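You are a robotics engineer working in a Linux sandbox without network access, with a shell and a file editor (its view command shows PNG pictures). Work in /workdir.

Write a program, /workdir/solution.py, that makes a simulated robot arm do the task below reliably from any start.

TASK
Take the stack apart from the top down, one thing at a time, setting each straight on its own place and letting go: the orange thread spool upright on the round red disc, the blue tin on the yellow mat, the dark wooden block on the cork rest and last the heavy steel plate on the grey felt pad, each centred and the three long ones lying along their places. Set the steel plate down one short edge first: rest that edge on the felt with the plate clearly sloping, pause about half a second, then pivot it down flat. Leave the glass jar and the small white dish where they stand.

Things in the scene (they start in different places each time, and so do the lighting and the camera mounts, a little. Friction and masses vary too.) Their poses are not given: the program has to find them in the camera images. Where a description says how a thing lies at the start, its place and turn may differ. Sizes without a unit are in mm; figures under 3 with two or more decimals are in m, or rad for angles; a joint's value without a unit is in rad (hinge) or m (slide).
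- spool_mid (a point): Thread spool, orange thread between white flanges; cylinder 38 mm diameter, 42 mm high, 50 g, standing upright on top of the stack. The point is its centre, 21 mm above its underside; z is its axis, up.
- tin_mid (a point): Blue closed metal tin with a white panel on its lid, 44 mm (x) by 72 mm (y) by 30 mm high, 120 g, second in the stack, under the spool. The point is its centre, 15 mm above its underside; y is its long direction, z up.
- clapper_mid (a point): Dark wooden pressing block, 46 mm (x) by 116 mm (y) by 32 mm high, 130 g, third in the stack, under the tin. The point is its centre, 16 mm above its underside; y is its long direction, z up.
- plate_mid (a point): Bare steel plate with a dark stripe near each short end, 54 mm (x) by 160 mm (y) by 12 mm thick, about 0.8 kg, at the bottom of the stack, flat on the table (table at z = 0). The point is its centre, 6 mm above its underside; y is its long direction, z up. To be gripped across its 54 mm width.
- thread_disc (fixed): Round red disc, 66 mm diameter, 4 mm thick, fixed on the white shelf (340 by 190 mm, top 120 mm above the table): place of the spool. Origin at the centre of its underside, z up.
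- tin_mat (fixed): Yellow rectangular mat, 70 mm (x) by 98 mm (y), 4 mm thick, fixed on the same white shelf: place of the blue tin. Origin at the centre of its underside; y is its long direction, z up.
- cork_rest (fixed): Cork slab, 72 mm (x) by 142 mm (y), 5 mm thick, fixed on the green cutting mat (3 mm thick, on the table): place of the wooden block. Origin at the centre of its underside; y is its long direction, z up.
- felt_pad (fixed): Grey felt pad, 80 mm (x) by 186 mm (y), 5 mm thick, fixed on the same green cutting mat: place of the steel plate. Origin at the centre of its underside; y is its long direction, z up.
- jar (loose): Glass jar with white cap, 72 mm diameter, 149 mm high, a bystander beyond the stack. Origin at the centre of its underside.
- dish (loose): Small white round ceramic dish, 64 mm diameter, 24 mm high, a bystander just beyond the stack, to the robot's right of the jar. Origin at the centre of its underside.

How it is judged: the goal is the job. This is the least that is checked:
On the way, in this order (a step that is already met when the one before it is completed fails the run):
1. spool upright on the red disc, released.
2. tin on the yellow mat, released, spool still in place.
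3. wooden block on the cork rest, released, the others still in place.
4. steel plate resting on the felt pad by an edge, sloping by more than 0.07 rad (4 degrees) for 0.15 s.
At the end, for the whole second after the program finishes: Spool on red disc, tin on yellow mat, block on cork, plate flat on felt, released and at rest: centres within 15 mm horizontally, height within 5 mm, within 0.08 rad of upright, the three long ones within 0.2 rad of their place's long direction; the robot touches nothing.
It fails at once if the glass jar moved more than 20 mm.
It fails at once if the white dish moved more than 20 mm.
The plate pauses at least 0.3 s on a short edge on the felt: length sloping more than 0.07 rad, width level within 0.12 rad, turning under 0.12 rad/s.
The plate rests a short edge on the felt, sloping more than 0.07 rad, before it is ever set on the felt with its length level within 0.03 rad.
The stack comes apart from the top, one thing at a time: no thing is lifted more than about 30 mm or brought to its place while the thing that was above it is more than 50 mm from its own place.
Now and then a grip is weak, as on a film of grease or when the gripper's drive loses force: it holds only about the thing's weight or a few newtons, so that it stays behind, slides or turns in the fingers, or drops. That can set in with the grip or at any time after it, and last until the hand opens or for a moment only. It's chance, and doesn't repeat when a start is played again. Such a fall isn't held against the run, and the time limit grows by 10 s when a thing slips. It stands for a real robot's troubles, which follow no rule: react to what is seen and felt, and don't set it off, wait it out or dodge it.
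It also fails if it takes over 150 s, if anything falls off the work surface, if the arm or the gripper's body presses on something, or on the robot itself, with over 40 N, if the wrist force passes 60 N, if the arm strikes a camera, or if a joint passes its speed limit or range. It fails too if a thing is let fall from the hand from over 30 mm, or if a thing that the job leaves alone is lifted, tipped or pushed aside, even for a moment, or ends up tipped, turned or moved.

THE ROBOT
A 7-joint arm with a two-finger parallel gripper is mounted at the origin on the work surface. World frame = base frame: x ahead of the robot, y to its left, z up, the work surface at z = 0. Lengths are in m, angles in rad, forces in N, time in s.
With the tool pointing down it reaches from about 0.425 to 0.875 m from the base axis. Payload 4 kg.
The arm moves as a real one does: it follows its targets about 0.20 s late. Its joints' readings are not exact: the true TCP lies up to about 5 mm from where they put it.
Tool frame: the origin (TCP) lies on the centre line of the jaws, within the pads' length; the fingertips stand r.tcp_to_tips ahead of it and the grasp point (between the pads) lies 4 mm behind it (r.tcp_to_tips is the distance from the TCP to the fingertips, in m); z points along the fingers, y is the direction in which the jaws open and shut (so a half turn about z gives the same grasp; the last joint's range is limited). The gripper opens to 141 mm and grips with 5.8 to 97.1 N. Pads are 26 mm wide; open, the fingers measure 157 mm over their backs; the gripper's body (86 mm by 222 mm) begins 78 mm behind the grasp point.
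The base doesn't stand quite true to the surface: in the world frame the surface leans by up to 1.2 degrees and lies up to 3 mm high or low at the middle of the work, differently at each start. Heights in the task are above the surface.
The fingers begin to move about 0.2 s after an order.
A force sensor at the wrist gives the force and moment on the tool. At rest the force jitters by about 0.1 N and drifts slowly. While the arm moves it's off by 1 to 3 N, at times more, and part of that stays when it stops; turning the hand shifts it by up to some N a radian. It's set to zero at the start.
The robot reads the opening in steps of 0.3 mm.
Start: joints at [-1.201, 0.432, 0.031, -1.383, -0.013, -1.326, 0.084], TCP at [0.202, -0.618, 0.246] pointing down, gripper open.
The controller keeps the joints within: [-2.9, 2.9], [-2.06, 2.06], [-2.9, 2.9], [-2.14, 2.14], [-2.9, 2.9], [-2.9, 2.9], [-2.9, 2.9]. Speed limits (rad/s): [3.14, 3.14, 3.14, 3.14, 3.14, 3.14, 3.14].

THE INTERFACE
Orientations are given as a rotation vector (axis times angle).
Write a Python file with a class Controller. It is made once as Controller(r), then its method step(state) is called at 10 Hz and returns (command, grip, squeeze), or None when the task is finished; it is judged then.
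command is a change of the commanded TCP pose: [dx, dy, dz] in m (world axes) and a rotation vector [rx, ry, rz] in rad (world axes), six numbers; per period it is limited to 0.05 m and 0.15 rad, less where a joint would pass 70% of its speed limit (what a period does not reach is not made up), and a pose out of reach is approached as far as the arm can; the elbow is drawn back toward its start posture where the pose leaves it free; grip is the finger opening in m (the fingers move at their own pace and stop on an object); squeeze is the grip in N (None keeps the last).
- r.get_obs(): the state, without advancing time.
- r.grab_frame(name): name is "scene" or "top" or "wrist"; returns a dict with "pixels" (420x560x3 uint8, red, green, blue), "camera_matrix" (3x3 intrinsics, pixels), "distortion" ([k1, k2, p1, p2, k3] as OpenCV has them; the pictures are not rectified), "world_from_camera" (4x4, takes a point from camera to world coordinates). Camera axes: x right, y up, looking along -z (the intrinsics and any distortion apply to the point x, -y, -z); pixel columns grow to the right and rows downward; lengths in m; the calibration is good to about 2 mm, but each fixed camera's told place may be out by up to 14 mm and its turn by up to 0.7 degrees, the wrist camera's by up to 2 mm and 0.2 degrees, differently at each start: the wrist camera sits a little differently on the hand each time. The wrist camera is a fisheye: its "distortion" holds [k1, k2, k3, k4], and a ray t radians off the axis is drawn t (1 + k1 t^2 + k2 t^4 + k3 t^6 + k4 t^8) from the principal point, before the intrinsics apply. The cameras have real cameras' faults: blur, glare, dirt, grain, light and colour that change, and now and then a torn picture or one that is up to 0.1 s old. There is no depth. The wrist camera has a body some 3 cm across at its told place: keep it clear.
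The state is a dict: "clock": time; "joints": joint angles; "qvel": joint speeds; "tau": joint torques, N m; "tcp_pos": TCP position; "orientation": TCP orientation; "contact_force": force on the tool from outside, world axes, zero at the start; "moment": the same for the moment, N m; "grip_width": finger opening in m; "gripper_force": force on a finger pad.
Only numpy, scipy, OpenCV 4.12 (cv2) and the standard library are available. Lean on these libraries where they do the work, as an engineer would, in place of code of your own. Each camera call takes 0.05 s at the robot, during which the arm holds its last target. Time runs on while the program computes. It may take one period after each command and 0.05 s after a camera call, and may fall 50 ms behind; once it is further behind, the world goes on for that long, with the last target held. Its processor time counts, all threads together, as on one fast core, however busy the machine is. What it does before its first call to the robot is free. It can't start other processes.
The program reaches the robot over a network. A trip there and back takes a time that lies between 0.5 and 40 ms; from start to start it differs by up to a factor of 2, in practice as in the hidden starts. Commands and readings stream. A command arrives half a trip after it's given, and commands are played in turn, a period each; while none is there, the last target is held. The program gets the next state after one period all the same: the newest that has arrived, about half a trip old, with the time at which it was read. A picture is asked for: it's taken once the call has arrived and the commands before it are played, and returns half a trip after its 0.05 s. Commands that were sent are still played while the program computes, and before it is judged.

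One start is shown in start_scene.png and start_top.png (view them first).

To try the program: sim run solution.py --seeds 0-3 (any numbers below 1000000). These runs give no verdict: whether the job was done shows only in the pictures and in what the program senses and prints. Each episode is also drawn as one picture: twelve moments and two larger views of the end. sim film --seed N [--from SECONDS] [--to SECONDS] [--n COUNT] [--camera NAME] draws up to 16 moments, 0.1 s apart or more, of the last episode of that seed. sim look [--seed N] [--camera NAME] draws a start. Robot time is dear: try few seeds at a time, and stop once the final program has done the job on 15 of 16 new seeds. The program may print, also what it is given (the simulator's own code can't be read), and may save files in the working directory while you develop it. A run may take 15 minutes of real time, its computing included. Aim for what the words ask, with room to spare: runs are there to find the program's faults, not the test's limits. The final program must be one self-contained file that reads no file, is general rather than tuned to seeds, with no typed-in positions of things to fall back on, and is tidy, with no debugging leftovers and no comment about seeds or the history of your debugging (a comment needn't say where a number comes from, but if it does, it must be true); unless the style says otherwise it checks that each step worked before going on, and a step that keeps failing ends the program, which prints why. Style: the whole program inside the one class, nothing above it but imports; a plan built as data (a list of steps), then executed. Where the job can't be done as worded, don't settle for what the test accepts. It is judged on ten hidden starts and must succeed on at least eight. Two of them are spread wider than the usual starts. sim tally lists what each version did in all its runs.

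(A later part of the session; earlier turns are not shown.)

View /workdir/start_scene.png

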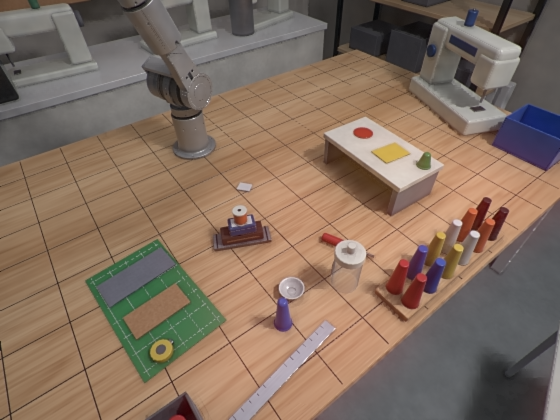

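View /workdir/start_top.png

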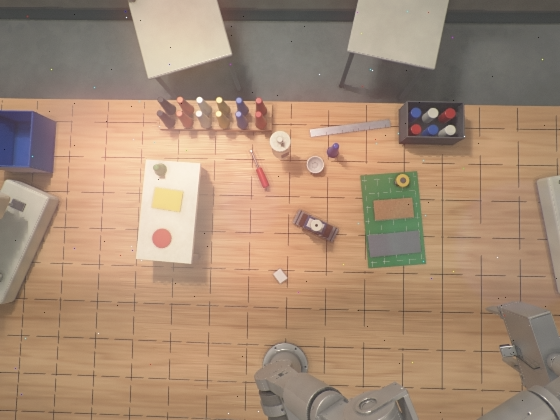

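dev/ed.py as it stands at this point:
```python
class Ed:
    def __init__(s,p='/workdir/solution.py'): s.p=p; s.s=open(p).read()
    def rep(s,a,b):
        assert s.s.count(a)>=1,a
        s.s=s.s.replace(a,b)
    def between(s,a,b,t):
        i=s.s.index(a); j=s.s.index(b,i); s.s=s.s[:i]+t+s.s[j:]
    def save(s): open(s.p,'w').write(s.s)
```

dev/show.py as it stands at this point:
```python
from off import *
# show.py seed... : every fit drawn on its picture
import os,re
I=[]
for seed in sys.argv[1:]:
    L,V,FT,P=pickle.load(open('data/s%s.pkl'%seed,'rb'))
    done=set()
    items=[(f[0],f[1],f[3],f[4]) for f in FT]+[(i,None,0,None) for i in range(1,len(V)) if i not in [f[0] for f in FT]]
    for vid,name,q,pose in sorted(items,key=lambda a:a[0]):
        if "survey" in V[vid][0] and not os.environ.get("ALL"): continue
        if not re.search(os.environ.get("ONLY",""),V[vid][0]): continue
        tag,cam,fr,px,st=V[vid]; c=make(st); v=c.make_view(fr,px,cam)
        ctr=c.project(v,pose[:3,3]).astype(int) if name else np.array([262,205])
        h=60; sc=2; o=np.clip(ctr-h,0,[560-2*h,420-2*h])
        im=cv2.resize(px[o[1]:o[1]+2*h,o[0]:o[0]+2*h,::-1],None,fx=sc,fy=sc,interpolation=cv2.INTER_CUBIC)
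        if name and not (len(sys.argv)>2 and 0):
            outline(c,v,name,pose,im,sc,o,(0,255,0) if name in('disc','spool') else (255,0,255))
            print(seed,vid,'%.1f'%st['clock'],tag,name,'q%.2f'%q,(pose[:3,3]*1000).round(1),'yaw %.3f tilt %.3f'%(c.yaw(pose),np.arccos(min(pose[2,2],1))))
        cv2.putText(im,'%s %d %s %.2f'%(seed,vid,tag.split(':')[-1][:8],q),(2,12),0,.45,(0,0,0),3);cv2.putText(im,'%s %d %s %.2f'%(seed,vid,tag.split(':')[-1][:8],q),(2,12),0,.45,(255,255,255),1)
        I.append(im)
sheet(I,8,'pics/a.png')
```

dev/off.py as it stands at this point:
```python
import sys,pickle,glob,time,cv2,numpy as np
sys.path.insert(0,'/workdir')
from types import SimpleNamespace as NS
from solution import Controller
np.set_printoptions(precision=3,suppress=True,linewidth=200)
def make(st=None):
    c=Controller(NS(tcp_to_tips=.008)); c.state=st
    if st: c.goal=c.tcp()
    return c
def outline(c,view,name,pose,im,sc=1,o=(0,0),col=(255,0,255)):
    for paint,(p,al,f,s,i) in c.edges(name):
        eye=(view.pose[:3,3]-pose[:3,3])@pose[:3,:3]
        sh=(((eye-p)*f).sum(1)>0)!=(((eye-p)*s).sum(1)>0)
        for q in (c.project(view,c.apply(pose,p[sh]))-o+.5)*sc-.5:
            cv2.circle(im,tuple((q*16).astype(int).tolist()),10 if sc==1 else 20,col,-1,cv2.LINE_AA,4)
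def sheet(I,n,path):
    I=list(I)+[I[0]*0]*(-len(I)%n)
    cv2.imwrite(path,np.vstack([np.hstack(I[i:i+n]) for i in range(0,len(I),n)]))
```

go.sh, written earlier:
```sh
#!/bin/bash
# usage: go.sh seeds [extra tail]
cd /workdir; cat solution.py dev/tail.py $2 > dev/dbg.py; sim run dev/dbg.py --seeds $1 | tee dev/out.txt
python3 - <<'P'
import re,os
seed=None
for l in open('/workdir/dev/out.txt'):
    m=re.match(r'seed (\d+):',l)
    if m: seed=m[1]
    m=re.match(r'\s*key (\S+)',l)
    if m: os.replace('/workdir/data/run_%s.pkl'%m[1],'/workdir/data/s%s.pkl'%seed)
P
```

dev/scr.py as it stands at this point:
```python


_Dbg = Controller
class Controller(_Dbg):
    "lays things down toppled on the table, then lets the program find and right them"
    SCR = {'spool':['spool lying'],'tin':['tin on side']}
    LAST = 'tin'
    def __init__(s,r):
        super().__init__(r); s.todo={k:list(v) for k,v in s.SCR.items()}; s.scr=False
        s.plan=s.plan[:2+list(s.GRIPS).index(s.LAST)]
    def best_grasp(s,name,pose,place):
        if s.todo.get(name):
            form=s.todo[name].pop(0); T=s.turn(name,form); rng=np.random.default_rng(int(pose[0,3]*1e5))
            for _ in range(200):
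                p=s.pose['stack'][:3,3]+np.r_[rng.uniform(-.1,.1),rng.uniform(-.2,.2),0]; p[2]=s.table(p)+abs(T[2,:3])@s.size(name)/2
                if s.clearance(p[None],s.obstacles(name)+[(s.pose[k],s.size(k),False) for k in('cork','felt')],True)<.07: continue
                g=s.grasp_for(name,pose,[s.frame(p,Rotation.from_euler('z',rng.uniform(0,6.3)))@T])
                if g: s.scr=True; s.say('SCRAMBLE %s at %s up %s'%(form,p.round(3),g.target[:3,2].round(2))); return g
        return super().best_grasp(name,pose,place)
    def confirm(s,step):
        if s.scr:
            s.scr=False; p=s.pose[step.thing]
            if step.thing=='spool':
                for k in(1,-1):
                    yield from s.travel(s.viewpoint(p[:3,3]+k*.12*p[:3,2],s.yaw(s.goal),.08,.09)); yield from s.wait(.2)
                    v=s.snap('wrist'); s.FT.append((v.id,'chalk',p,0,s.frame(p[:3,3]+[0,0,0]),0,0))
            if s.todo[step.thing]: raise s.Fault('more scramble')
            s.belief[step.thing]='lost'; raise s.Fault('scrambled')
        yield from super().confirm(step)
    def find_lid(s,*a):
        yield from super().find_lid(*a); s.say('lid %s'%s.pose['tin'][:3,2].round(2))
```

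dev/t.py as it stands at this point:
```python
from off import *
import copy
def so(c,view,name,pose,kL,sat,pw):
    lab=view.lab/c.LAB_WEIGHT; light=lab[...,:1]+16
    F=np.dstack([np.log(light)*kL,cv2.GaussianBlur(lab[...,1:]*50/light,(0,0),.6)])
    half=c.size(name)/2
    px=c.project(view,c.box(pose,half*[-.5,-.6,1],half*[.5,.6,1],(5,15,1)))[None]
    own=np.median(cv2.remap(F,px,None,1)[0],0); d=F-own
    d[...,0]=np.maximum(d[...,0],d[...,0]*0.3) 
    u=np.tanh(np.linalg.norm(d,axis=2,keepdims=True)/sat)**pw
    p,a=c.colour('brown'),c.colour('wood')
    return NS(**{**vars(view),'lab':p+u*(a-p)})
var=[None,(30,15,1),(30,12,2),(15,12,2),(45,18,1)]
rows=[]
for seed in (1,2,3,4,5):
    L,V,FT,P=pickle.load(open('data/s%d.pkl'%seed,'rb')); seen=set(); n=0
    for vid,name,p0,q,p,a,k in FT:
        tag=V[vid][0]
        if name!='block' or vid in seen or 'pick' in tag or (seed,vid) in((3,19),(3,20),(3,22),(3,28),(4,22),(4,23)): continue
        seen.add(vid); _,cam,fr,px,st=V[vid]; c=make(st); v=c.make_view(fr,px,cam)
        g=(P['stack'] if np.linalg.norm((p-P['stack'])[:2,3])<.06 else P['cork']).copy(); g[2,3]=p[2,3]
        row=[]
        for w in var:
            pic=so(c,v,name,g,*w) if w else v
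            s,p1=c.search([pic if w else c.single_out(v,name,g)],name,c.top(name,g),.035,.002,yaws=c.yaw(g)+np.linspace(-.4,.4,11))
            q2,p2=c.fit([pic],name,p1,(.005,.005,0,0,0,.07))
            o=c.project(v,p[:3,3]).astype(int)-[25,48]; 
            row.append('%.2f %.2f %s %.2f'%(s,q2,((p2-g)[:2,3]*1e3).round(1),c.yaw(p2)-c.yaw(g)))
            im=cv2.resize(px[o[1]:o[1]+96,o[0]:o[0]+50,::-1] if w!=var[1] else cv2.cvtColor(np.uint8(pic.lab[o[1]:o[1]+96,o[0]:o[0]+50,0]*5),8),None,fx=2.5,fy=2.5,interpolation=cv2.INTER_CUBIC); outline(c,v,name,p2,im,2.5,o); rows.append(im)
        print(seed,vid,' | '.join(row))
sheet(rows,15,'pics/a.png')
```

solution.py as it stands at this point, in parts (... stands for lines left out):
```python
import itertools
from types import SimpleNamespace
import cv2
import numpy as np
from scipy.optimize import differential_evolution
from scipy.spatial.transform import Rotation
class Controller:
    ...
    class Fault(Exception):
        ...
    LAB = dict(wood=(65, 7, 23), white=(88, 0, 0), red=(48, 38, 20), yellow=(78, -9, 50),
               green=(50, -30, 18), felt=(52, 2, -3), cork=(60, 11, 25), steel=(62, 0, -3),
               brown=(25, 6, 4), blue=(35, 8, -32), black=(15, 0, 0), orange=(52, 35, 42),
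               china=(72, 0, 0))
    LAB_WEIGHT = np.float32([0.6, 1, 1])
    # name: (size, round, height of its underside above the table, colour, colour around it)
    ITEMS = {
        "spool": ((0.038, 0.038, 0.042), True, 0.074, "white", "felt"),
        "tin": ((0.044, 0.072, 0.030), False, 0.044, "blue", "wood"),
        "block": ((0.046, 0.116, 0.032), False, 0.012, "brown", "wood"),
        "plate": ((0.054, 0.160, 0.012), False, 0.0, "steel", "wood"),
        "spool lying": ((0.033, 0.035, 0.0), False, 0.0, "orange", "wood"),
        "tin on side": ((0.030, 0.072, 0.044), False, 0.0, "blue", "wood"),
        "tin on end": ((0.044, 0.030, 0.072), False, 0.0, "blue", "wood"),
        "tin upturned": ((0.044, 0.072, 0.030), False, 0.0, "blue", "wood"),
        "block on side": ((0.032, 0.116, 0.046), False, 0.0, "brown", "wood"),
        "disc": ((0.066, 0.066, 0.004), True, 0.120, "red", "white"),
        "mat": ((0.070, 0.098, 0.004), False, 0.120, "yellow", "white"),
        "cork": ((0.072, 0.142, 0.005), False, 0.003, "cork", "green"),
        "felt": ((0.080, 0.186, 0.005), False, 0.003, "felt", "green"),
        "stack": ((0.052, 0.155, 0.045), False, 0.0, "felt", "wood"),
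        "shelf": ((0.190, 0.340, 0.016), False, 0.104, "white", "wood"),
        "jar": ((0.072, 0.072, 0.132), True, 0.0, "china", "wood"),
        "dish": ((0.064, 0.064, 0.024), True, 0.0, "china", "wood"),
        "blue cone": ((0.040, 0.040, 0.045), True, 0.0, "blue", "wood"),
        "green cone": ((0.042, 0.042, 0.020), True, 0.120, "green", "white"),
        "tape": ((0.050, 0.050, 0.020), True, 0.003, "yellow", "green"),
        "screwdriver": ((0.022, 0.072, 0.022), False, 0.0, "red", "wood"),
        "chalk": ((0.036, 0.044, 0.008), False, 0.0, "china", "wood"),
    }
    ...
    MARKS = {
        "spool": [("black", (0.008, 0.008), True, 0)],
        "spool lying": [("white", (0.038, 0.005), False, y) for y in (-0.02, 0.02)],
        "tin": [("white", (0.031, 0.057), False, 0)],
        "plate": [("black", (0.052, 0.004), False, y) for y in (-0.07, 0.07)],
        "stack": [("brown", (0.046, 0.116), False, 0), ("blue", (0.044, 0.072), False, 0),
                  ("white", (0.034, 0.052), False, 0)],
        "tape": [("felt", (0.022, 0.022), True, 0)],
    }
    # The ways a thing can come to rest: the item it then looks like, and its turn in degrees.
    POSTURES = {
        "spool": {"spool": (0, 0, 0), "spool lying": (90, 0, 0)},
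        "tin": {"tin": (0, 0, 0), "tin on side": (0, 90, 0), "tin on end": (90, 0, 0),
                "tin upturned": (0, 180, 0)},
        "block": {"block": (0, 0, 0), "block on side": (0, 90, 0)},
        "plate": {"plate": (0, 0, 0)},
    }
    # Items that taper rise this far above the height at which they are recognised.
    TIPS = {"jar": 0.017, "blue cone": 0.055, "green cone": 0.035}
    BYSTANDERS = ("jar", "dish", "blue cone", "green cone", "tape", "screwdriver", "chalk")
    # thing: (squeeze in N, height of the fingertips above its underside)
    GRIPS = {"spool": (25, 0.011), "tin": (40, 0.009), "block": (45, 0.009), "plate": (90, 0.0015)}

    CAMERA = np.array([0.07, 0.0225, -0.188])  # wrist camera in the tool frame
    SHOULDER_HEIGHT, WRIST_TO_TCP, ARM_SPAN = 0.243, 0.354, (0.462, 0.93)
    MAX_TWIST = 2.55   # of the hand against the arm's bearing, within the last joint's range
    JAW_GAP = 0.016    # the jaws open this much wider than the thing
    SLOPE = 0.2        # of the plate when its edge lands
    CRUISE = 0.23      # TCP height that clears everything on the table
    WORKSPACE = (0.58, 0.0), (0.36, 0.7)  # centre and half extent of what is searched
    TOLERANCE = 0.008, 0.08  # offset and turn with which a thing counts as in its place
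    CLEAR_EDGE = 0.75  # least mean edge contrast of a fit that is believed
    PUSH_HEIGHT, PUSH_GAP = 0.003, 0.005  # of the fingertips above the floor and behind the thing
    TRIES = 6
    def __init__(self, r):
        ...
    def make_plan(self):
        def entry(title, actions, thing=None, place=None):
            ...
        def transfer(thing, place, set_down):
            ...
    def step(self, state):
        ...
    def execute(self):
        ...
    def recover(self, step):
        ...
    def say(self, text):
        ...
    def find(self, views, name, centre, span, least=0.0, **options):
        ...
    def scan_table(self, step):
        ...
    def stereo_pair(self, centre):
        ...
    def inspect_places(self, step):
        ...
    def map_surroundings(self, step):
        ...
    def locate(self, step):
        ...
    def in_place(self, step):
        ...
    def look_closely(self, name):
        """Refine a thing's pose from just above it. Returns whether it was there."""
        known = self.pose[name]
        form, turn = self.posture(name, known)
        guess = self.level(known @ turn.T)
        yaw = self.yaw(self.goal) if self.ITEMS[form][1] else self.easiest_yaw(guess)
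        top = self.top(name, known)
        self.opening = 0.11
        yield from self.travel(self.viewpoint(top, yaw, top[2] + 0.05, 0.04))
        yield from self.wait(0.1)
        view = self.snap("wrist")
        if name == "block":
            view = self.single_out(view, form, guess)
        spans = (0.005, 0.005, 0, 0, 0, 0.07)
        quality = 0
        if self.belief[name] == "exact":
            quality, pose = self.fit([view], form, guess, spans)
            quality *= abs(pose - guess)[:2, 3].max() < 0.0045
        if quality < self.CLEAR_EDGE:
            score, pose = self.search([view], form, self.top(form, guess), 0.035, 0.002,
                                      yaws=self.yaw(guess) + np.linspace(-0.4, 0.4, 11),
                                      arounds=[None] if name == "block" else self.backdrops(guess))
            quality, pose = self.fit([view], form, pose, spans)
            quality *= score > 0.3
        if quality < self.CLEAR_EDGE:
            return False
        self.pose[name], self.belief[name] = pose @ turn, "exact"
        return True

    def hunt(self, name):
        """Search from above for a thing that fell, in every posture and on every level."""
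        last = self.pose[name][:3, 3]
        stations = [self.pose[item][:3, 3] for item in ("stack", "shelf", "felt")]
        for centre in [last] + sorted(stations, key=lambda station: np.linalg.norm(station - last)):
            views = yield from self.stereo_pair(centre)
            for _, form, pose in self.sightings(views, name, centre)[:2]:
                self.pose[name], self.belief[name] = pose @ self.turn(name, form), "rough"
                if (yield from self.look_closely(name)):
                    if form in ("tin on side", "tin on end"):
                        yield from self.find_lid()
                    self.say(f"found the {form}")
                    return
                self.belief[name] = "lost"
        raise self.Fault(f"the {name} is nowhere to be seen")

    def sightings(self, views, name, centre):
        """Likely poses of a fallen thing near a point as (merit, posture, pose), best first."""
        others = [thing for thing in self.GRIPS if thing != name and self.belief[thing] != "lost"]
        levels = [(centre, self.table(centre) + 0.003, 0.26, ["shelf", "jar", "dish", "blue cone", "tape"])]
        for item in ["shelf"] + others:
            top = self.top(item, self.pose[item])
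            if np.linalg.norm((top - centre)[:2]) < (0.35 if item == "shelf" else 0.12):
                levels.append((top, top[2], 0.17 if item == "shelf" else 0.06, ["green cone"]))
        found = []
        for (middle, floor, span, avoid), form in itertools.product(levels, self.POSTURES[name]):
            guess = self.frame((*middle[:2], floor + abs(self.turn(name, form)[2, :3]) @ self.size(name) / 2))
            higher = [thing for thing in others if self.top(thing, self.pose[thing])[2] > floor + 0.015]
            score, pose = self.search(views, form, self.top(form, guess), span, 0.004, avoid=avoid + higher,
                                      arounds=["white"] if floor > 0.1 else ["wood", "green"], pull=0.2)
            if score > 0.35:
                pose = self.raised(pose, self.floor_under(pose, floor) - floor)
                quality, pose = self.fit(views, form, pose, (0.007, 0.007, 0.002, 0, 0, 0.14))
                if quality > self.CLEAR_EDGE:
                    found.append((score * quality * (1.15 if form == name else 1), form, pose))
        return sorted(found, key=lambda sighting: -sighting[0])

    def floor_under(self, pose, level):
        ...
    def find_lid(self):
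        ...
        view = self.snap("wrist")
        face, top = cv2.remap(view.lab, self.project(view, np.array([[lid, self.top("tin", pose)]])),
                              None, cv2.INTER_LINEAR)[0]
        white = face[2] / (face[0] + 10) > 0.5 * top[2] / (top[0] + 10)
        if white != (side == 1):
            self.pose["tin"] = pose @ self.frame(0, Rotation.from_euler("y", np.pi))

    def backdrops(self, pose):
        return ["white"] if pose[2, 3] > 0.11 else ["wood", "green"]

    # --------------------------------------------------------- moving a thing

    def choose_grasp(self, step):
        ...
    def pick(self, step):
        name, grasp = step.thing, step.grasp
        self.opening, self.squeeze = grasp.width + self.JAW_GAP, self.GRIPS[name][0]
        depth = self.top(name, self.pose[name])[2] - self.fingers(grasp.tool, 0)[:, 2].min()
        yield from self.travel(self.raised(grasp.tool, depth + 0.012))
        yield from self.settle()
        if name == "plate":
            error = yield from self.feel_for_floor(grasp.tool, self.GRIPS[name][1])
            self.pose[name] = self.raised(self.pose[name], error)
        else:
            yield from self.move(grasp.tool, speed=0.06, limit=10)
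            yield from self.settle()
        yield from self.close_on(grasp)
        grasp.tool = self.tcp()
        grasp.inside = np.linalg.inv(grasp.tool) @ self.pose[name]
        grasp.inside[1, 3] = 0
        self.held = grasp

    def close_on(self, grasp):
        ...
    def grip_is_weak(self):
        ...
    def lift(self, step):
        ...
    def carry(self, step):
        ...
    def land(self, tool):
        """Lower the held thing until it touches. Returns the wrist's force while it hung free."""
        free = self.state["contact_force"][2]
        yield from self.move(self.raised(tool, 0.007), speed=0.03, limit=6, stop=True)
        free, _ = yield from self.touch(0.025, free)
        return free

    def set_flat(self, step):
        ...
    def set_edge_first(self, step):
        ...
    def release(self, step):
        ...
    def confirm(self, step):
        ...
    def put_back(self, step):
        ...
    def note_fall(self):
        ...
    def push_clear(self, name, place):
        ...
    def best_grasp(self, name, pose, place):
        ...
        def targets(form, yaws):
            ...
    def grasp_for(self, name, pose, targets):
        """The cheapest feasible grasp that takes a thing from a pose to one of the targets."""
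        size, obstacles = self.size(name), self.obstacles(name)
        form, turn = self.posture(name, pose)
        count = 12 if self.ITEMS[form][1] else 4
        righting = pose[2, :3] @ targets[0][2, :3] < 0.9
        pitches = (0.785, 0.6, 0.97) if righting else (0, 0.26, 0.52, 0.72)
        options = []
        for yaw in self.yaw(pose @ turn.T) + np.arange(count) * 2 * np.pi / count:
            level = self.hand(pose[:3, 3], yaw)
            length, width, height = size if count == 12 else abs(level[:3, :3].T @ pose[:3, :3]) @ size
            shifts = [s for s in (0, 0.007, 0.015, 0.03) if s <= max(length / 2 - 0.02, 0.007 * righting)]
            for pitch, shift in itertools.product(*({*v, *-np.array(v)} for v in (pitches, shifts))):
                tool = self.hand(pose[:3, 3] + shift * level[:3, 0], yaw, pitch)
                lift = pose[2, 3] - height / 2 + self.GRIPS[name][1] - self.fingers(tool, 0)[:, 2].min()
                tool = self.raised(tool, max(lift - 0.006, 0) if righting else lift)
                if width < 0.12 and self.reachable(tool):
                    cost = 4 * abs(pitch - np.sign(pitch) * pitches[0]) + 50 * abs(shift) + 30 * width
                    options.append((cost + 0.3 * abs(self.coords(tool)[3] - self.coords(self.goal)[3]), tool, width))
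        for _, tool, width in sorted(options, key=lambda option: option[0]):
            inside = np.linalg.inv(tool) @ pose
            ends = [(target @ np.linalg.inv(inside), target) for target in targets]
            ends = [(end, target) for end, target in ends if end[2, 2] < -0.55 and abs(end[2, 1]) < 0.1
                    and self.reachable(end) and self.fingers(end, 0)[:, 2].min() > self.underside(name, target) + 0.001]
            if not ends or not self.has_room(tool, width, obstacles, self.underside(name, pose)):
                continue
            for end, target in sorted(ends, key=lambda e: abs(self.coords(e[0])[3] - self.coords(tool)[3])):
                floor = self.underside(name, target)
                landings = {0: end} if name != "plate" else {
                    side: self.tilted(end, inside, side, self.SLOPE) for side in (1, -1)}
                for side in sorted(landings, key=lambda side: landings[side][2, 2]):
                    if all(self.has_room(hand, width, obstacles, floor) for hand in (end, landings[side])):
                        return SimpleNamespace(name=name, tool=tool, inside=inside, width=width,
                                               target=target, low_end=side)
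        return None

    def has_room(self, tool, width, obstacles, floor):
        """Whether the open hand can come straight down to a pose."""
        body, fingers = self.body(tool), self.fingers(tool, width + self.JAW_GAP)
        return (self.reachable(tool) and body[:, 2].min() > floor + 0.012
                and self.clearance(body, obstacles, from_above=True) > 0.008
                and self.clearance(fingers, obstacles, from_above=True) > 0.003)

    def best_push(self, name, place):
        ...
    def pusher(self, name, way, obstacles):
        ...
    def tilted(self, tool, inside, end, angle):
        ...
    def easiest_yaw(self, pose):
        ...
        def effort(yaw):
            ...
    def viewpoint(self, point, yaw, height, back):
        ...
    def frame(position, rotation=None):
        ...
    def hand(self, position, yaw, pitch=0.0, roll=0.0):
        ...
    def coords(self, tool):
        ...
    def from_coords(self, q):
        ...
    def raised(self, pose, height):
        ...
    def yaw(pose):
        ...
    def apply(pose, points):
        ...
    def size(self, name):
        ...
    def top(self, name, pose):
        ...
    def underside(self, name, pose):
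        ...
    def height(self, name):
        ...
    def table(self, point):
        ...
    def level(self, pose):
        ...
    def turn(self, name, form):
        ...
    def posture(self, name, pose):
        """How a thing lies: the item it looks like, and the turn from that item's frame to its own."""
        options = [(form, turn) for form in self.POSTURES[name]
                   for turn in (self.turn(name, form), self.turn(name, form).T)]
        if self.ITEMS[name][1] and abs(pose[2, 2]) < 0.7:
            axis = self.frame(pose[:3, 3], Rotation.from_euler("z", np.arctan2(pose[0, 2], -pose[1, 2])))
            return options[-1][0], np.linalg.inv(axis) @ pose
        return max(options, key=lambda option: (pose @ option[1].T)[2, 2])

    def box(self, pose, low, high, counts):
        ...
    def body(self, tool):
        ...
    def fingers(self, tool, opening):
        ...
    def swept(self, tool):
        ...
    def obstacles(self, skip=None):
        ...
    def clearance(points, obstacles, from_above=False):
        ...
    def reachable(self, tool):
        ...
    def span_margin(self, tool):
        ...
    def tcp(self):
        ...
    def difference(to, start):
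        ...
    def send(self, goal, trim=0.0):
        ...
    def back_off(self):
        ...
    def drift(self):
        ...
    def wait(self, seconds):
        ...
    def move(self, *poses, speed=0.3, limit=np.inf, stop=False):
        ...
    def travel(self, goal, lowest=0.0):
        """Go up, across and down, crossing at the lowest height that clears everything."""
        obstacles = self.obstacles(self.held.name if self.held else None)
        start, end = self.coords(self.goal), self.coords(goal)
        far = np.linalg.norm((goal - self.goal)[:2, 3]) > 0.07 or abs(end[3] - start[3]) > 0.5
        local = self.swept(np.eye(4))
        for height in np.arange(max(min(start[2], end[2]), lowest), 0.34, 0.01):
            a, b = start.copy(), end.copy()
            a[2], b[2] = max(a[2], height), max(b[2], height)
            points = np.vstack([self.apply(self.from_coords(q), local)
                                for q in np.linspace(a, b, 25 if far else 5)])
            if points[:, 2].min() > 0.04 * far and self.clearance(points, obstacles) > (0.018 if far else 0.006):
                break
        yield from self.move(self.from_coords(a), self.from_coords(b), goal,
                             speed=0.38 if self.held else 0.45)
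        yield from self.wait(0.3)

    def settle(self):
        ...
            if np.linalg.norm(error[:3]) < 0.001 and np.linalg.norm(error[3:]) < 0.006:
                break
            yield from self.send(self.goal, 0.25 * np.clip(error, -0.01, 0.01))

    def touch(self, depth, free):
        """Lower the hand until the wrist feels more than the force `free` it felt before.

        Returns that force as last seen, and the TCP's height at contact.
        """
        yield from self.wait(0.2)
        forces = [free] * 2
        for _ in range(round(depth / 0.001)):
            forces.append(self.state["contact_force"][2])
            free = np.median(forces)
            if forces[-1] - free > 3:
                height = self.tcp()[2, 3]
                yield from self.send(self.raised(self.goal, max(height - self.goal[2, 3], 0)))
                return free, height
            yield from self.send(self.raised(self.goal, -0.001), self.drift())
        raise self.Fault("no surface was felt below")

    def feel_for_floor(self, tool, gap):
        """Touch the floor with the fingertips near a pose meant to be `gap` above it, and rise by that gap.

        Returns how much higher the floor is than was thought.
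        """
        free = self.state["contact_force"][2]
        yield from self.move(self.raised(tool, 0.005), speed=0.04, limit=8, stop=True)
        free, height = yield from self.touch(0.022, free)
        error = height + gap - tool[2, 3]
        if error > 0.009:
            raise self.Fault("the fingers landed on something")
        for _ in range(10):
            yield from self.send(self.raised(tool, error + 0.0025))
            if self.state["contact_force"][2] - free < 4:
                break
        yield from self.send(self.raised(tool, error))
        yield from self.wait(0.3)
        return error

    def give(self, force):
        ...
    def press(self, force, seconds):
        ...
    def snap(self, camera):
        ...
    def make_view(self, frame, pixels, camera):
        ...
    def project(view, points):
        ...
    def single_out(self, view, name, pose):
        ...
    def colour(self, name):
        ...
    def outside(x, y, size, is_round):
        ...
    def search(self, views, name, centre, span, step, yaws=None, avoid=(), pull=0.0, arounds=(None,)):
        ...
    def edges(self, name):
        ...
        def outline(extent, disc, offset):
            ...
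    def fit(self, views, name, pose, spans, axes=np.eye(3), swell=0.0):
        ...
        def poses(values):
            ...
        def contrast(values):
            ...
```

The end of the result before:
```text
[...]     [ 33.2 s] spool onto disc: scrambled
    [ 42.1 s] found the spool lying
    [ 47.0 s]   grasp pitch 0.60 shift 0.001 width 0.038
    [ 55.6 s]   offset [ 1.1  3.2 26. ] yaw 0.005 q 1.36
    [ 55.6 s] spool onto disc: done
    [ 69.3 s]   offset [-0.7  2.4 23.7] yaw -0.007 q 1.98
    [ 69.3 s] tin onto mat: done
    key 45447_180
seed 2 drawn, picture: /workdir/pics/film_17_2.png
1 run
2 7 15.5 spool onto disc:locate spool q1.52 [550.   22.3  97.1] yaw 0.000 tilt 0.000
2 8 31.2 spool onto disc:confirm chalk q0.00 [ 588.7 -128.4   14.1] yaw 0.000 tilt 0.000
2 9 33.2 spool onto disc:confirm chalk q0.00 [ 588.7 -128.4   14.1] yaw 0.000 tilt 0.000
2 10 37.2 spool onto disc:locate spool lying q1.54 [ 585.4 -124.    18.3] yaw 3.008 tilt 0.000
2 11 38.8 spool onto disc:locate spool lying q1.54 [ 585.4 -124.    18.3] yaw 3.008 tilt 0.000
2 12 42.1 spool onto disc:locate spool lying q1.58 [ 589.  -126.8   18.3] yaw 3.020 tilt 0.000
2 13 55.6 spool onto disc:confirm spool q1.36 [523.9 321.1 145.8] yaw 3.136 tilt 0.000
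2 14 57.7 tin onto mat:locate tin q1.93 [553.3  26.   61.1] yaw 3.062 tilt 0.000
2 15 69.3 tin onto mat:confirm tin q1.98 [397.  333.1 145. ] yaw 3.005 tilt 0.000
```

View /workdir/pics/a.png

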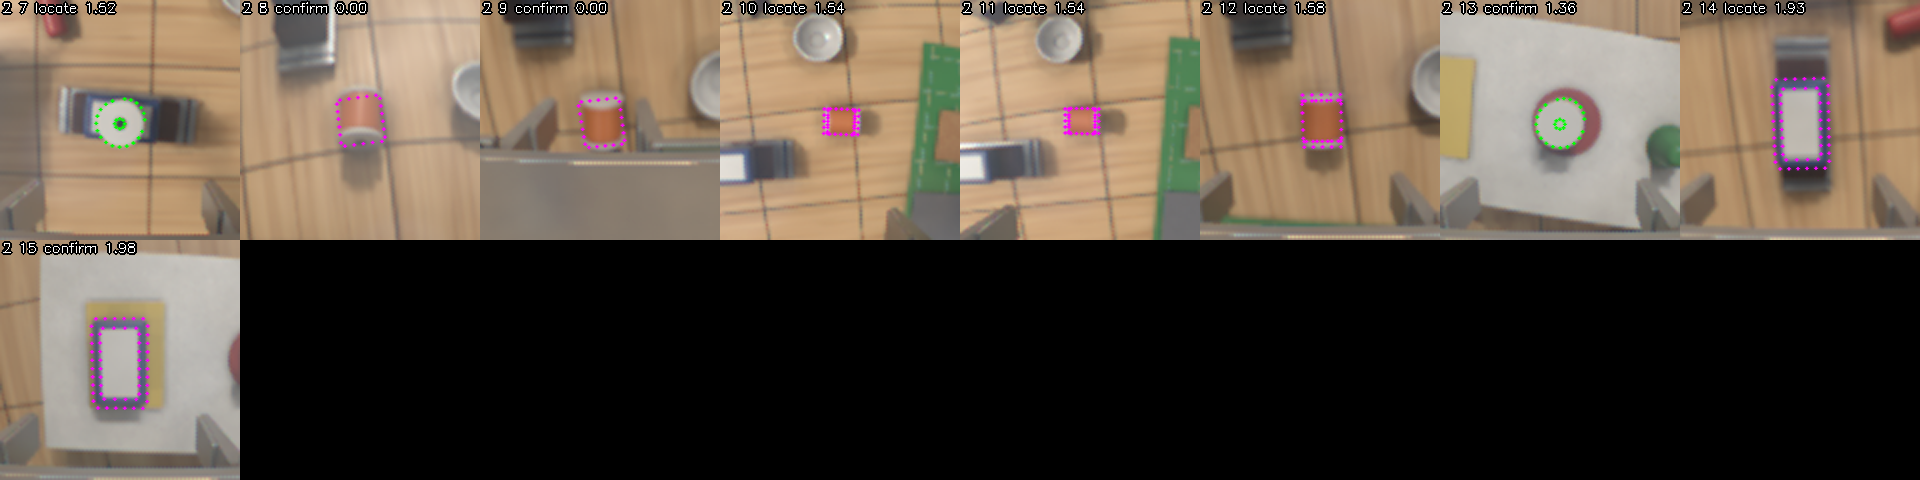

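```bash
cd /workdir; python3 - <<'E'
import sys; sys.path.insert(0,'dev')
from ed import Ed
e=Ed()
e.rep('''        "tin on side": ((''','''        "spool upturned": ((0.038, 0.038, 0.042), True, 0.0, "white", "wood"),
        "tin on side": ((''')
e.rep('"spool lying": (90, 0, 0)}','"spool lying": (90, 0, 0), "spool upturned": (0, 180, 0)}')
e.rep('''        if self.ITEMS[name][1] and abs(pose[2, 2]) < 0.7:
            axis = self.frame(pose[:3, 3], Rotation.from_euler("z", np.arctan2(pose[0, 2], -pose[1, 2])))
            return options[-1][0], np.linalg.inv(axis) @ pose
''','')
e.rep('''        self.pose[name], self.belief[name] = pose @ turn, "exact"
        return True
''','''        self.pose[name], self.belief[name] = pose @ turn, "exact"
        if name in self.MARKED and abs(turn[2, 2]) > 0.9:
            self.orient(view, name)
        return True

    def orient(self, view, name):
        """Turn a thing's pose over unless its top's mark, seen or not on the near face, agrees with it."""
        pose, half = self.pose[name], self.size(name)[2] / 2
        side = np.sign((view.pose[:3, 3] - pose[:3, 3]) @ pose[:3, 2])

        def colours(points):
            return cv2.remap(view.lab, self.project(view, points[None]), None, cv2.INTER_LINEAR)[0]

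        middle = colours(self.box(pose, (-0.006, -0.006, side * half), (0.006, 0.006, side * half), (9, 9, 1)))
        if name == "spool":
            face = colours(self.box(pose, (-0.01, -0.01, side * half), (0.01, 0.01, side * half), (9, 9, 1)))
            marked = middle[:, 0].min() < 0.75 * np.median(face[:, 0])
        else:
            light, _, blueness = np.median(middle, axis=0) * [1, 1, -1]
            marked = blueness < 0.3 * (light + 10)
        if marked != (side > 0):
            self.pose[name] = pose @ self.frame(0, Rotation.from_euler("y", np.pi))
''')
e.rep('''                    if form in ("tin on side", "tin on end"):
                        yield from self.find_lid()
                    self.say(f"found the {form}")
''','''                    if name in self.MARKED and abs(self.pose[name][2, 2]) < 0.5:
                        yield from self.find_top(name)
                    self.say(f"found the {form}")
''')
e.between("    def find_lid(","    def backdrops",'''    def find_top(self, name):
        """Look at a toppled thing from one side to learn which of its ends is the top."""
        pose, obstacles = self.pose[name], self.obstacles(name)
        options = []
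        for side, yaw, height in itertools.product((1, -1), np.arange(12) * np.pi / 6, (0.05, 0.1, 0.16)):
            tool = self.hand(0, yaw)
            eye = pose[:3, 3] + side * (0.14 + height) * pose[:3, 2] + [0, 0, height - self.CAMERA[2]]
            tool[:3, 3] = eye - self.apply(tool, self.CAMERA)
            if (pose[:3, 3] - eye) @ tool[:3, 0] > 0.03 and self.reachable(tool):
                options.append((abs(self.coords(tool)[3] - self.coords(self.goal)[3]) + 15 * height, tool, eye))
        for _, tool, eye in sorted(options, key=lambda option: option[0]):
            if (self.clearance(self.swept(tool), obstacles, from_above=True) > 0.018
                    and self.clearance(np.linspace(pose[:3, 3], eye, 40)[3:], obstacles) > 0.008):
                yield from self.travel(tool)
                yield from self.wait(0.2)
                self.orient(self.snap("wrist"), name)
                return

''')
e.rep('''    # Items that taper''','''    MARKED = ("spool", "tin")  # things whose top can be told from their underside
    # Items that taper''')
e.rep('''        levels = [(centre, self.table(centre) + 0.003, 0.26, ["shelf", "jar", "dish", "blue cone", "tape"])]''','''        levels = [(centre, self.table(centre) + 0.003, 0.26, ["shelf", *self.BYSTANDERS])]''')
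e.rep('''                tool = self.raised(tool, max(lift - 0.006, 0) if righting else lift)
''','''                tool = self.raised(tool, max(lift - self.GRIPS[name][1] + 0.004, 0) if righting else lift)
''')
e.rep("from_above=True) > 0.003)","from_above=True) > 0.0025)")
e.between('''        if name == "plate":
            error = yield''','''            self.pose[name] = self.raised(self.pose[name], error)''','''        gap = self.fingers(grasp.tool, 0)[:, 2].min() - self.underside(name, self.pose[name])
        if gap < 0.008:
            error = yield from self.feel_for_floor(grasp.tool, gap)
''')
e.rep('''        yield from self.move(self.raised(tool, 0.005), speed=0.04, limit=8, stop=True)
        free, height = yield from self.touch(0.022, free)
        error = height + gap - tool[2, 3]
''','''        yield from self.move(self.raised(tool, 0.0065 - gap), speed=0.04, limit=8, stop=True)
        free, height = yield from self.touch(0.02, free)
        error = 0 if height is None else height + gap - tool[2, 3]
''')
e.rep("Returns how much higher the floor is than was thought.","Returns how much higher the floor is than was thought; over a ledge, where none is felt, 0.")
e.rep('''        raise self.Fault("no surface was felt below")
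''','''        return free, None
''')
e.rep("and the TCP's height at contact.","and the TCP's height at contact, or None without one.")
e.rep('''        free, _ = yield from self.touch(0.025, free)
        return free
''','''        free, height = yield from self.touch(0.025, free)
        if height is None:
            raise self.Fault("its place was not felt below it")
        return free
''')
e.rep("speed=0.38 if self.held","speed=0.32 if self.held")
e.save()
e=Ed('/workdir/dev/scr.py'); e.rep("if step.thing=='spool':","if 0:"); e.rep("find_lid","find_top"); e.rep("s.pose['tin'][:3,2]","s.pose[a[0]][:3,2]"); e.save()
e=Ed('/workdir/dev/tail.py'); e.s+='''    def orient(s,view,name):
        p=s.pose[name]; super().orient(view,name)
        if abs(p[2,2])<.5 or s.pose[name][2,2]<0: s.FT.append((view.id,name,p,0,s.pose[name].copy(),0,0)); s.say('orient %s'%s.pose[name][:3,2].round(2))
'''; e.save()
E
dev/go.sh 2-3 dev/scr.py;  python3 dev/show.py 2 3 >/dev/null
```

View /workdir/pics/a.png

```text
seed 2: ran (113.49 s, 5.36 s of it while the program computed)
  peaks (forces smoothed over 0.04 s; joint_speed as a share of its limit): {'wrist_N': 10.66, 'joint_speed': 0.7}
  printed:
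    [ 14.0 s] survey: done
    [ 15.7 s] SCRAMBLE spool lying at [ 0.532 -0.129  0.015] up [0.6 0.8 0. ]
    [ 26.0 s]   grasp pitch -0.97 shift 0.004 width 0.038
    [ 36.0 s] spool onto disc: scrambled
    [ 45.6 s] orient [0.59 0.81 0.  ]
    [ 45.6 s] lid [0.59 0.81 0.  ]
    [ 45.6 s] found the spool lying
    [ 53.8 s]   grasp pitch 0.60 shift 0.000 width 0.038
    [ 62.6 s]   offset [ 2.   3.9 26.3] yaw 0.003 q 1.92
    [ 62.6 s] spool onto disc: done
    [ 64.6 s] SCRAMBLE tin on side at [ 0.537 -0.136  0.018] up [-0.22 -0.98  0.  ]
    [ 73.6 s]   grasp pitch 0.60 shift 0.002 width 0.072
    [ 81.7 s] tin onto mat: scrambled
    [ 93.0 s] orient [-0.21 -0.98 -0.  ]
    [ 93.0 s] lid [-0.21 -0.98 -0.  ]
    [ 93.0 s] found the tin on side
    [101.4 s]   grasp pitch -0.79 shift 0.005 width 0.072
    [111.9 s]   offset [-2.4  1.9 22.3] yaw -0.015 q 2.07
    [111.9 s] tin onto mat: done
    key 45447_180
seed 3: ran (116.78 s, 6.85 s of it while the program computed)
  peaks (forces smoothed over 0.04 s; joint_speed as a share of its limit): {'wrist_N': 9.54, 'joint_speed': 0.68}
  printed:
    [ 14.2 s] survey: done
    [ 15.9 s] SCRAMBLE spool lying at [0.651 0.226 0.015] up [ 0.85 -0.52  0.  ]
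    [ 25.7 s]   grasp pitch 0.97 shift -0.003 width 0.038
    [ 32.3 s] spool onto disc: scrambled
    [ 43.4 s] orient [ 0.85 -0.52  0.  ]
    [ 43.4 s] lid [ 0.85 -0.52  0.  ]
    [ 43.4 s] found the spool lying
    [ 56.4 s]   offset [-0.9 -0.  23.5] yaw -0.550 q 1.92
    [ 56.4 s] spool onto disc: it does not sit as it should yet
    [ 58.1 s]   offset [-0.6 -0.  23.5] yaw -0.531 q 1.76
    [ 65.6 s]   grasp pitch 0.78 shift -0.000 width 0.038
    [ 73.9 s]   offset [-0.4  1.4 20.7] yaw -0.505 q 2.17
    [ 73.9 s] spool onto disc: done
    [ 76.9 s] SCRAMBLE tin on side at [0.564 0.168 0.017] up [-0.21 -0.98  0.  ]
    [ 85.2 s]   grasp pitch 0.79 shift -0.002 width 0.072
    [ 95.0 s] tin onto mat: scrambled
    [105.7 s] orient [-0.2  -0.98 -0.  ]
    [105.7 s] lid [-0.2  -0.98 -0.  ]
    [105.7 s] found the tin on side
    [105.7 s] tin onto mat: the hand has no room to grip it or to push it
    [108.2 s] tin onto mat: the hand has no room to grip it or to push it
    [110.3 s] tin onto mat: the hand has no room to grip it or to push it
    [112.3 s] tin onto mat: the hand has no room to grip it or to push it
    [114.4 s] tin onto mat: the hand has no room to grip it or to push it
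    [115.5 s] giving up: 'tin onto mat' failed 6 times, last because the hand has no room to grip it or to push it
    key 44703_-340
seed 2 drawn, picture: /workdir/pics/film_19_2.png
seed 3 drawn, picture: /workdir/pics/film_19_3.png
2 run
```

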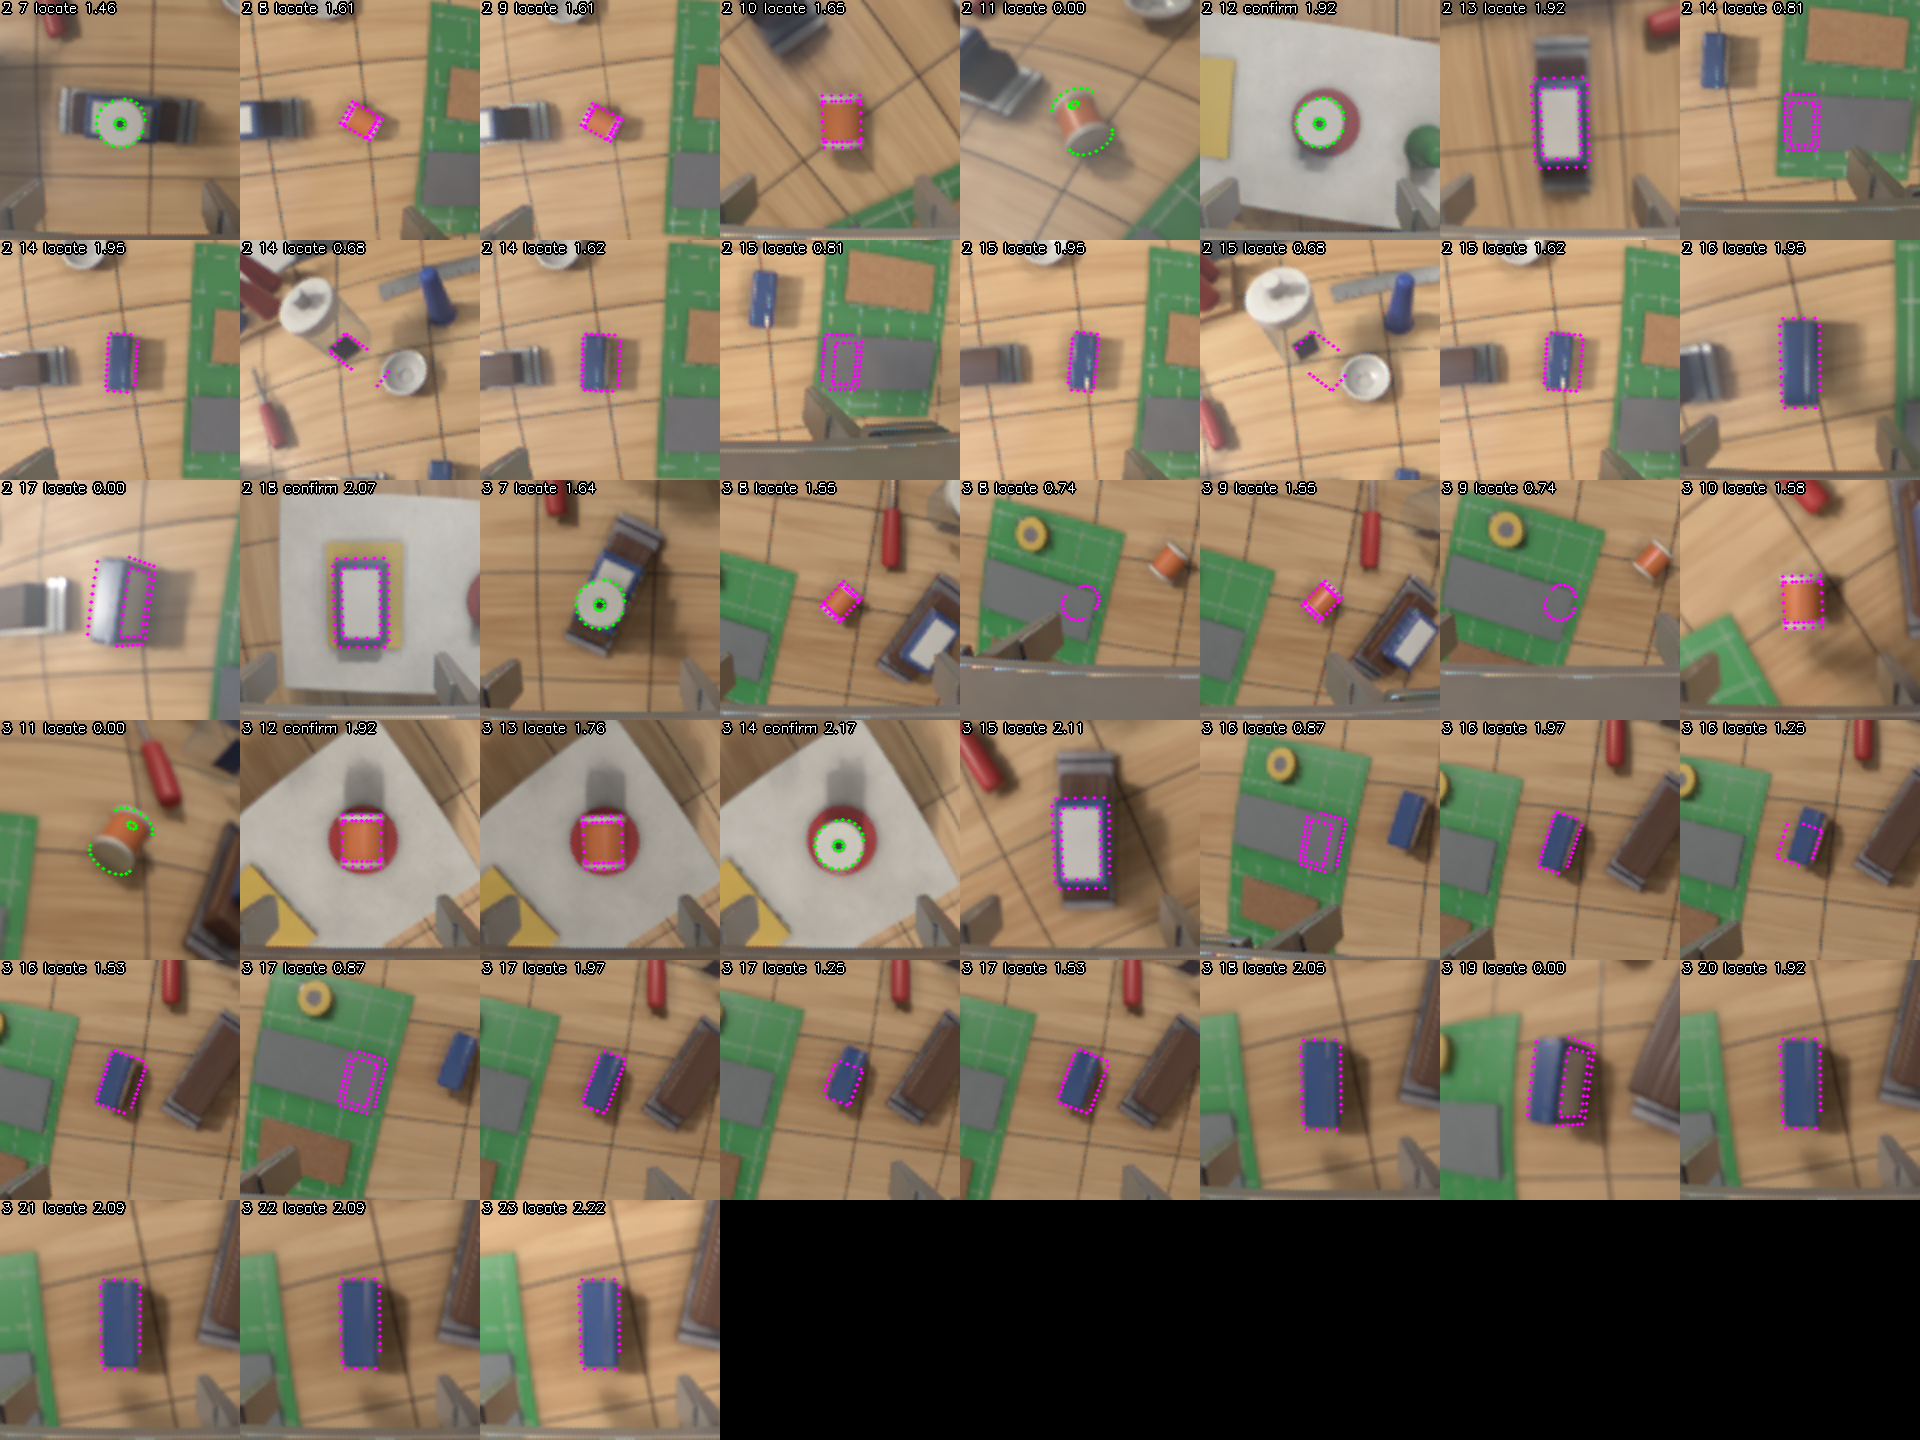

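```bash
cd /workdir; cat > dev/t.py <<'E'
from off import *
for seed in (2,3):
    L,V,FT,P=pickle.load(open('data/s%d.pkl'%seed,'rb')); c=make(L[-1][1])
    for i,(tag,st,g,op,cmd) in enumerate(L):
        if abs(st['qvel']).max()>1.7: c.state=st; print(seed,'%.1f'%st['clock'],tag,st['joints'].round(2),st['qvel'].round(1),c.coords(c.tcp()).round(2),round(c.span_margin(c.tcp()),3))
    Q=np.array([l[1]['joints'] for l in L]); print(Q.min(0),Q.max(0))
E
python3 dev/t.py
```

```text
2 17.1 spool onto disc:pick [ 0.38  0.16 -0.18 -2.01 -0.16 -0.79  0.67] [ 0.5 -0.1 -0.2 -0.3 -0.8  0.4  1.7] [ 0.51  0.03  0.17 -0.39 -0.23 -0.02] 0.055
2 17.2 spool onto disc:pick [ 0.44  0.16 -0.2  -2.04 -0.24 -0.75  0.86] [ 0.6 -0.  -0.3 -0.3 -0.9  0.3  2. ] [ 0.52  0.03  0.16 -0.48 -0.28 -0.02] 0.045
2 17.3 spool onto disc:pick [ 0.51  0.16 -0.23 -2.07 -0.34 -0.73  1.06] [ 0.7  0.1 -0.3 -0.2 -1.   0.2  2.1] [ 0.52  0.03  0.16 -0.57 -0.34 -0.02] 0.037
2 17.4 spool onto disc:pick [ 0.59  0.17 -0.27 -2.09 -0.44 -0.72  1.28] [ 0.7  0.2 -0.3 -0.1 -1.  -0.   2.1] [ 0.52  0.03  0.16 -0.67 -0.39 -0.02] 0.031
2 17.5 spool onto disc:pick [ 0.66  0.2  -0.3  -2.1  -0.54 -0.73  1.49] [ 0.7  0.3 -0.3 -0.  -0.9 -0.2  2. ] [ 0.52  0.04  0.16 -0.77 -0.45 -0.01] 0.03
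2 17.6 spool onto disc:pick [ 0.72  0.24 -0.32 -2.1  -0.61 -0.76  1.68] [ 0.6  0.4 -0.2  0.  -0.6 -0.4  1.8] [ 0.53  0.04  0.16 -0.86 -0.51 -0.01] 0.032
2 27.8 spool onto disc:carry [ 0.59  0.3  -0.28 -2.1  -0.68 -0.67  1.71] [-0.7 -0.3  0.2 -0.1  0.7  0.5 -1.9] [ 0.55 -0.03  0.13 -0.83 -0.52 -0.02] 0.033
2 27.9 spool onto disc:carry [ 0.51  0.27 -0.25 -2.11 -0.6  -0.63  1.52] [-0.8 -0.3  0.4  0.   0.9  0.3 -2. ] [ 0.55 -0.04  0.13 -0.73 -0.46 -0.02] 0.031
2 28.0 spool onto disc:carry [ 0.42  0.25 -0.21 -2.1  -0.5  -0.63  1.31] [-0.9 -0.2  0.5  0.1  1.   0.  -2.2] [ 0.54 -0.06  0.13 -0.63 -0.41 -0.03] 0.031
2 28.1 spool onto disc:carry [ 0.33  0.24 -0.16 -2.08 -0.4  -0.63  1.09] [-0.9 -0.1  0.5  0.2  1.  -0.2 -2.1] [ 0.54 -0.07  0.13 -0.53 -0.36 -0.03] 0.037
2 28.2 spool onto disc:carry [ 0.24  0.23 -0.12 -2.05 -0.3  -0.66  0.87] [-0.9  0.   0.5  0.3  1.  -0.4 -2.1] [ 0.54 -0.08  0.13 -0.44 -0.3  -0.03] 0.047
2 28.3 spool onto disc:carry [ 0.15  0.23 -0.07 -2.01 -0.21 -0.7   0.67] [-0.8  0.1  0.4  0.4  0.8 -0.5 -2. ] [ 0.54 -0.09  0.13 -0.34 -0.25 -0.03] 0.06
2 28.4 spool onto disc:carry [ 0.08  0.25 -0.03 -1.97 -0.14 -0.77  0.48] [-0.7  0.2  0.3  0.5  0.6 -0.7 -1.7] [ 0.54 -0.1   0.13 -0.24 -0.19 -0.03] 0.077
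2 75.4 tin onto mat:carry [-0.16  0.32  0.12 -1.91  0.09 -0.82 -0.71] [-0.8 -0.3  0.3 -0.4  0.9  0.6 -1.9] [ 0.55 -0.09  0.1   0.69 -0.13  0.03] 0.099
2 75.5 tin onto mat:carry [-0.26  0.3   0.15 -1.94  0.18 -0.77 -0.91] [-1.  -0.2  0.4 -0.3  1.   0.3 -2. ] [ 0.55 -0.11  0.1   0.78 -0.22  0.03] 0.083
2 75.6 tin onto mat:carry [-0.36  0.29  0.19 -1.96  0.29 -0.75 -1.13] [-1.  -0.   0.4 -0.1  1.1  0.1 -2.1] [ 0.55 -0.12  0.1   0.86 -0.29  0.03] 0.073
2 75.7 tin onto mat:carry [-0.46  0.3   0.22 -1.97  0.4  -0.76 -1.34] [-1.   0.1  0.3  0.   1.  -0.2 -2.1] [ 0.55 -0.14  0.1   0.95 -0.37  0.02] 0.067
2 75.8 tin onto mat:carry [-0.56  0.31  0.25 -1.97  0.49 -0.79 -1.54] [-0.9  0.2  0.2  0.1  0.9 -0.5 -1.9] [ 0.55 -0.16  0.1   1.04 -0.44  0.02] 0.066
2 84.2 tin onto mat:locate [-0.65  0.08  0.14 -1.92  0.49 -1.   -1.33] [ 0.5 -0.3 -0.  -0.1 -0.9  0.3  1.8] [ 0.52 -0.32  0.23  0.9  -0.46  0.02] 0.079
2 84.3 tin onto mat:locate [-0.6   0.06  0.14 -1.93  0.4  -0.97 -1.14] [ 0.4 -0.2  0.  -0.1 -0.9  0.2  1.9] [ 0.52 -0.33  0.23  0.81 -0.4   0.02] 0.079
2 84.4 tin onto mat:locate [-0.56  0.05  0.15 -1.93  0.31 -0.96 -0.97] [ 0.4 -0.1  0.   0.  -0.9 -0.   1.8] [ 0.51 -0.33  0.23  0.72 -0.34  0.03] 0.082
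2 103.3 tin onto mat:carry [-0.35  0.2   0.19 -1.89  0.42 -0.94 -1.39] [ 0.9 -0.2 -0.  -0.2 -0.8  0.3  1.9] [ 0.54 -0.03  0.18  1.02 -0.4   0.02] 0.094
2 103.4 tin onto mat:carry [-0.25  0.18  0.19 -1.91  0.33 -0.92 -1.19] [ 0.9 -0.1  0.1 -0.1 -0.9  0.2  2.1] [ 0.54  0.02  0.18  0.91 -0.33  0.03] 0.093
2 103.5 tin onto mat:carry [-0.16  0.18  0.19 -1.91  0.24 -0.92 -0.98] [ 0.9 -0.   0.   0.  -1.  -0.   2.1] [ 0.54  0.07  0.18  0.81 -0.27  0.03] 0.096
2 103.6 tin onto mat:carry [-0.07  0.18  0.19 -1.9   0.15 -0.93 -0.78] [ 0.9  0.1  0.   0.2 -0.9 -0.3  2.1] [ 0.53  0.11  0.18  0.7  -0.2   0.03] 0.103
2 103.7 tin onto mat:carry [ 0.01  0.19  0.2  -1.88  0.07 -0.98 -0.58] [ 0.8  0.2  0.   0.3 -0.7 -0.5  1.9] [ 0.53  0.15  0.18  0.59 -0.13  0.03] 0.115
[-1.198  0.046 -0.372 -2.106 -0.776 -1.765 -2.383] [ 0.864  0.818  0.414 -1.251  1.094 -0.625  2.493]
3 88.8 tin onto mat:carry [ 0.03  0.23  0.29 -2.06  0.   -0.52 -0.14] [-0.5 -0.1  0.3 -0.2  0.9  0.4 -1.8] [ 0.59  0.23  0.11  0.19 -0.34  0.02] 0.052
3 89.0 tin onto mat:carry [-0.03  0.22  0.32 -2.08  0.1  -0.49 -0.33] [-0.6 -0.1  0.4 -0.2  1.1  0.3 -2. ] [ 0.59  0.24  0.11  0.28 -0.39  0.02] 0.041
3 89.0 tin onto mat:carry [-0.09  0.21  0.36 -2.1   0.22 -0.47 -0.54] [-0.7 -0.   0.4 -0.1  1.2  0.1 -2.1] [ 0.59  0.25  0.11  0.36 -0.43  0.02] 0.032
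3 89.2 tin onto mat:carry [-0.17  0.21  0.41 -2.11  0.34 -0.46 -0.76] [-0.8  0.   0.4 -0.1  1.2 -0.  -2.1] [ 0.58  0.25  0.11  0.44 -0.47  0.02] 0.026
3 89.2 tin onto mat:carry [-0.24  0.21  0.45 -2.11  0.45 -0.47 -0.96] [-0.8  0.1  0.4  0.   1.1 -0.2 -2. ] [ 0.59  0.25  0.11  0.52 -0.51  0.01] 0.022
3 89.3 tin onto mat:carry [-0.31  0.22  0.48 -2.11  0.55 -0.49 -1.16] [-0.6  0.1  0.3  0.   0.9 -0.3 -1.8] [ 0.58  0.25  0.11  0.6  -0.54  0.01] 0.02
3 97.0 tin onto mat:locate [-0.04  0.1   0.11 -1.92  0.55 -0.87 -1.21] [ 0.5 -0.2 -0.1 -0.1 -1.   0.3  1.9] [ 0.56  0.25  0.23  0.72 -0.53  0.02] 0.073
3 97.0 tin onto mat:locate [ 0.01  0.08  0.11 -1.93  0.44 -0.84 -1.02] [ 0.5 -0.2 -0.  -0.1 -1.1  0.1  2. ] [ 0.56  0.25  0.23  0.64 -0.47  0.02] 0.073
3 97.2 tin onto mat:locate [ 0.06  0.06  0.11 -1.93  0.33 -0.84 -0.82] [ 0.5 -0.1 -0.   0.  -1.1 -0.   2. ] [ 0.55  0.25  0.23  0.55 -0.41  0.02] 0.077
3 97.2 tin onto mat:locate [ 0.1   0.06  0.11 -1.93  0.24 -0.86 -0.62] [ 0.4  0.   0.   0.1 -0.9 -0.3  1.9] [ 0.54  0.25  0.23  0.46 -0.35  0.03] 0.082
[-1.198  0.06  -0.366 -2.108 -0.753 -1.844 -2.338] [ 0.778  0.965  0.537 -0.895  0.999 -0.46   2.365]
```

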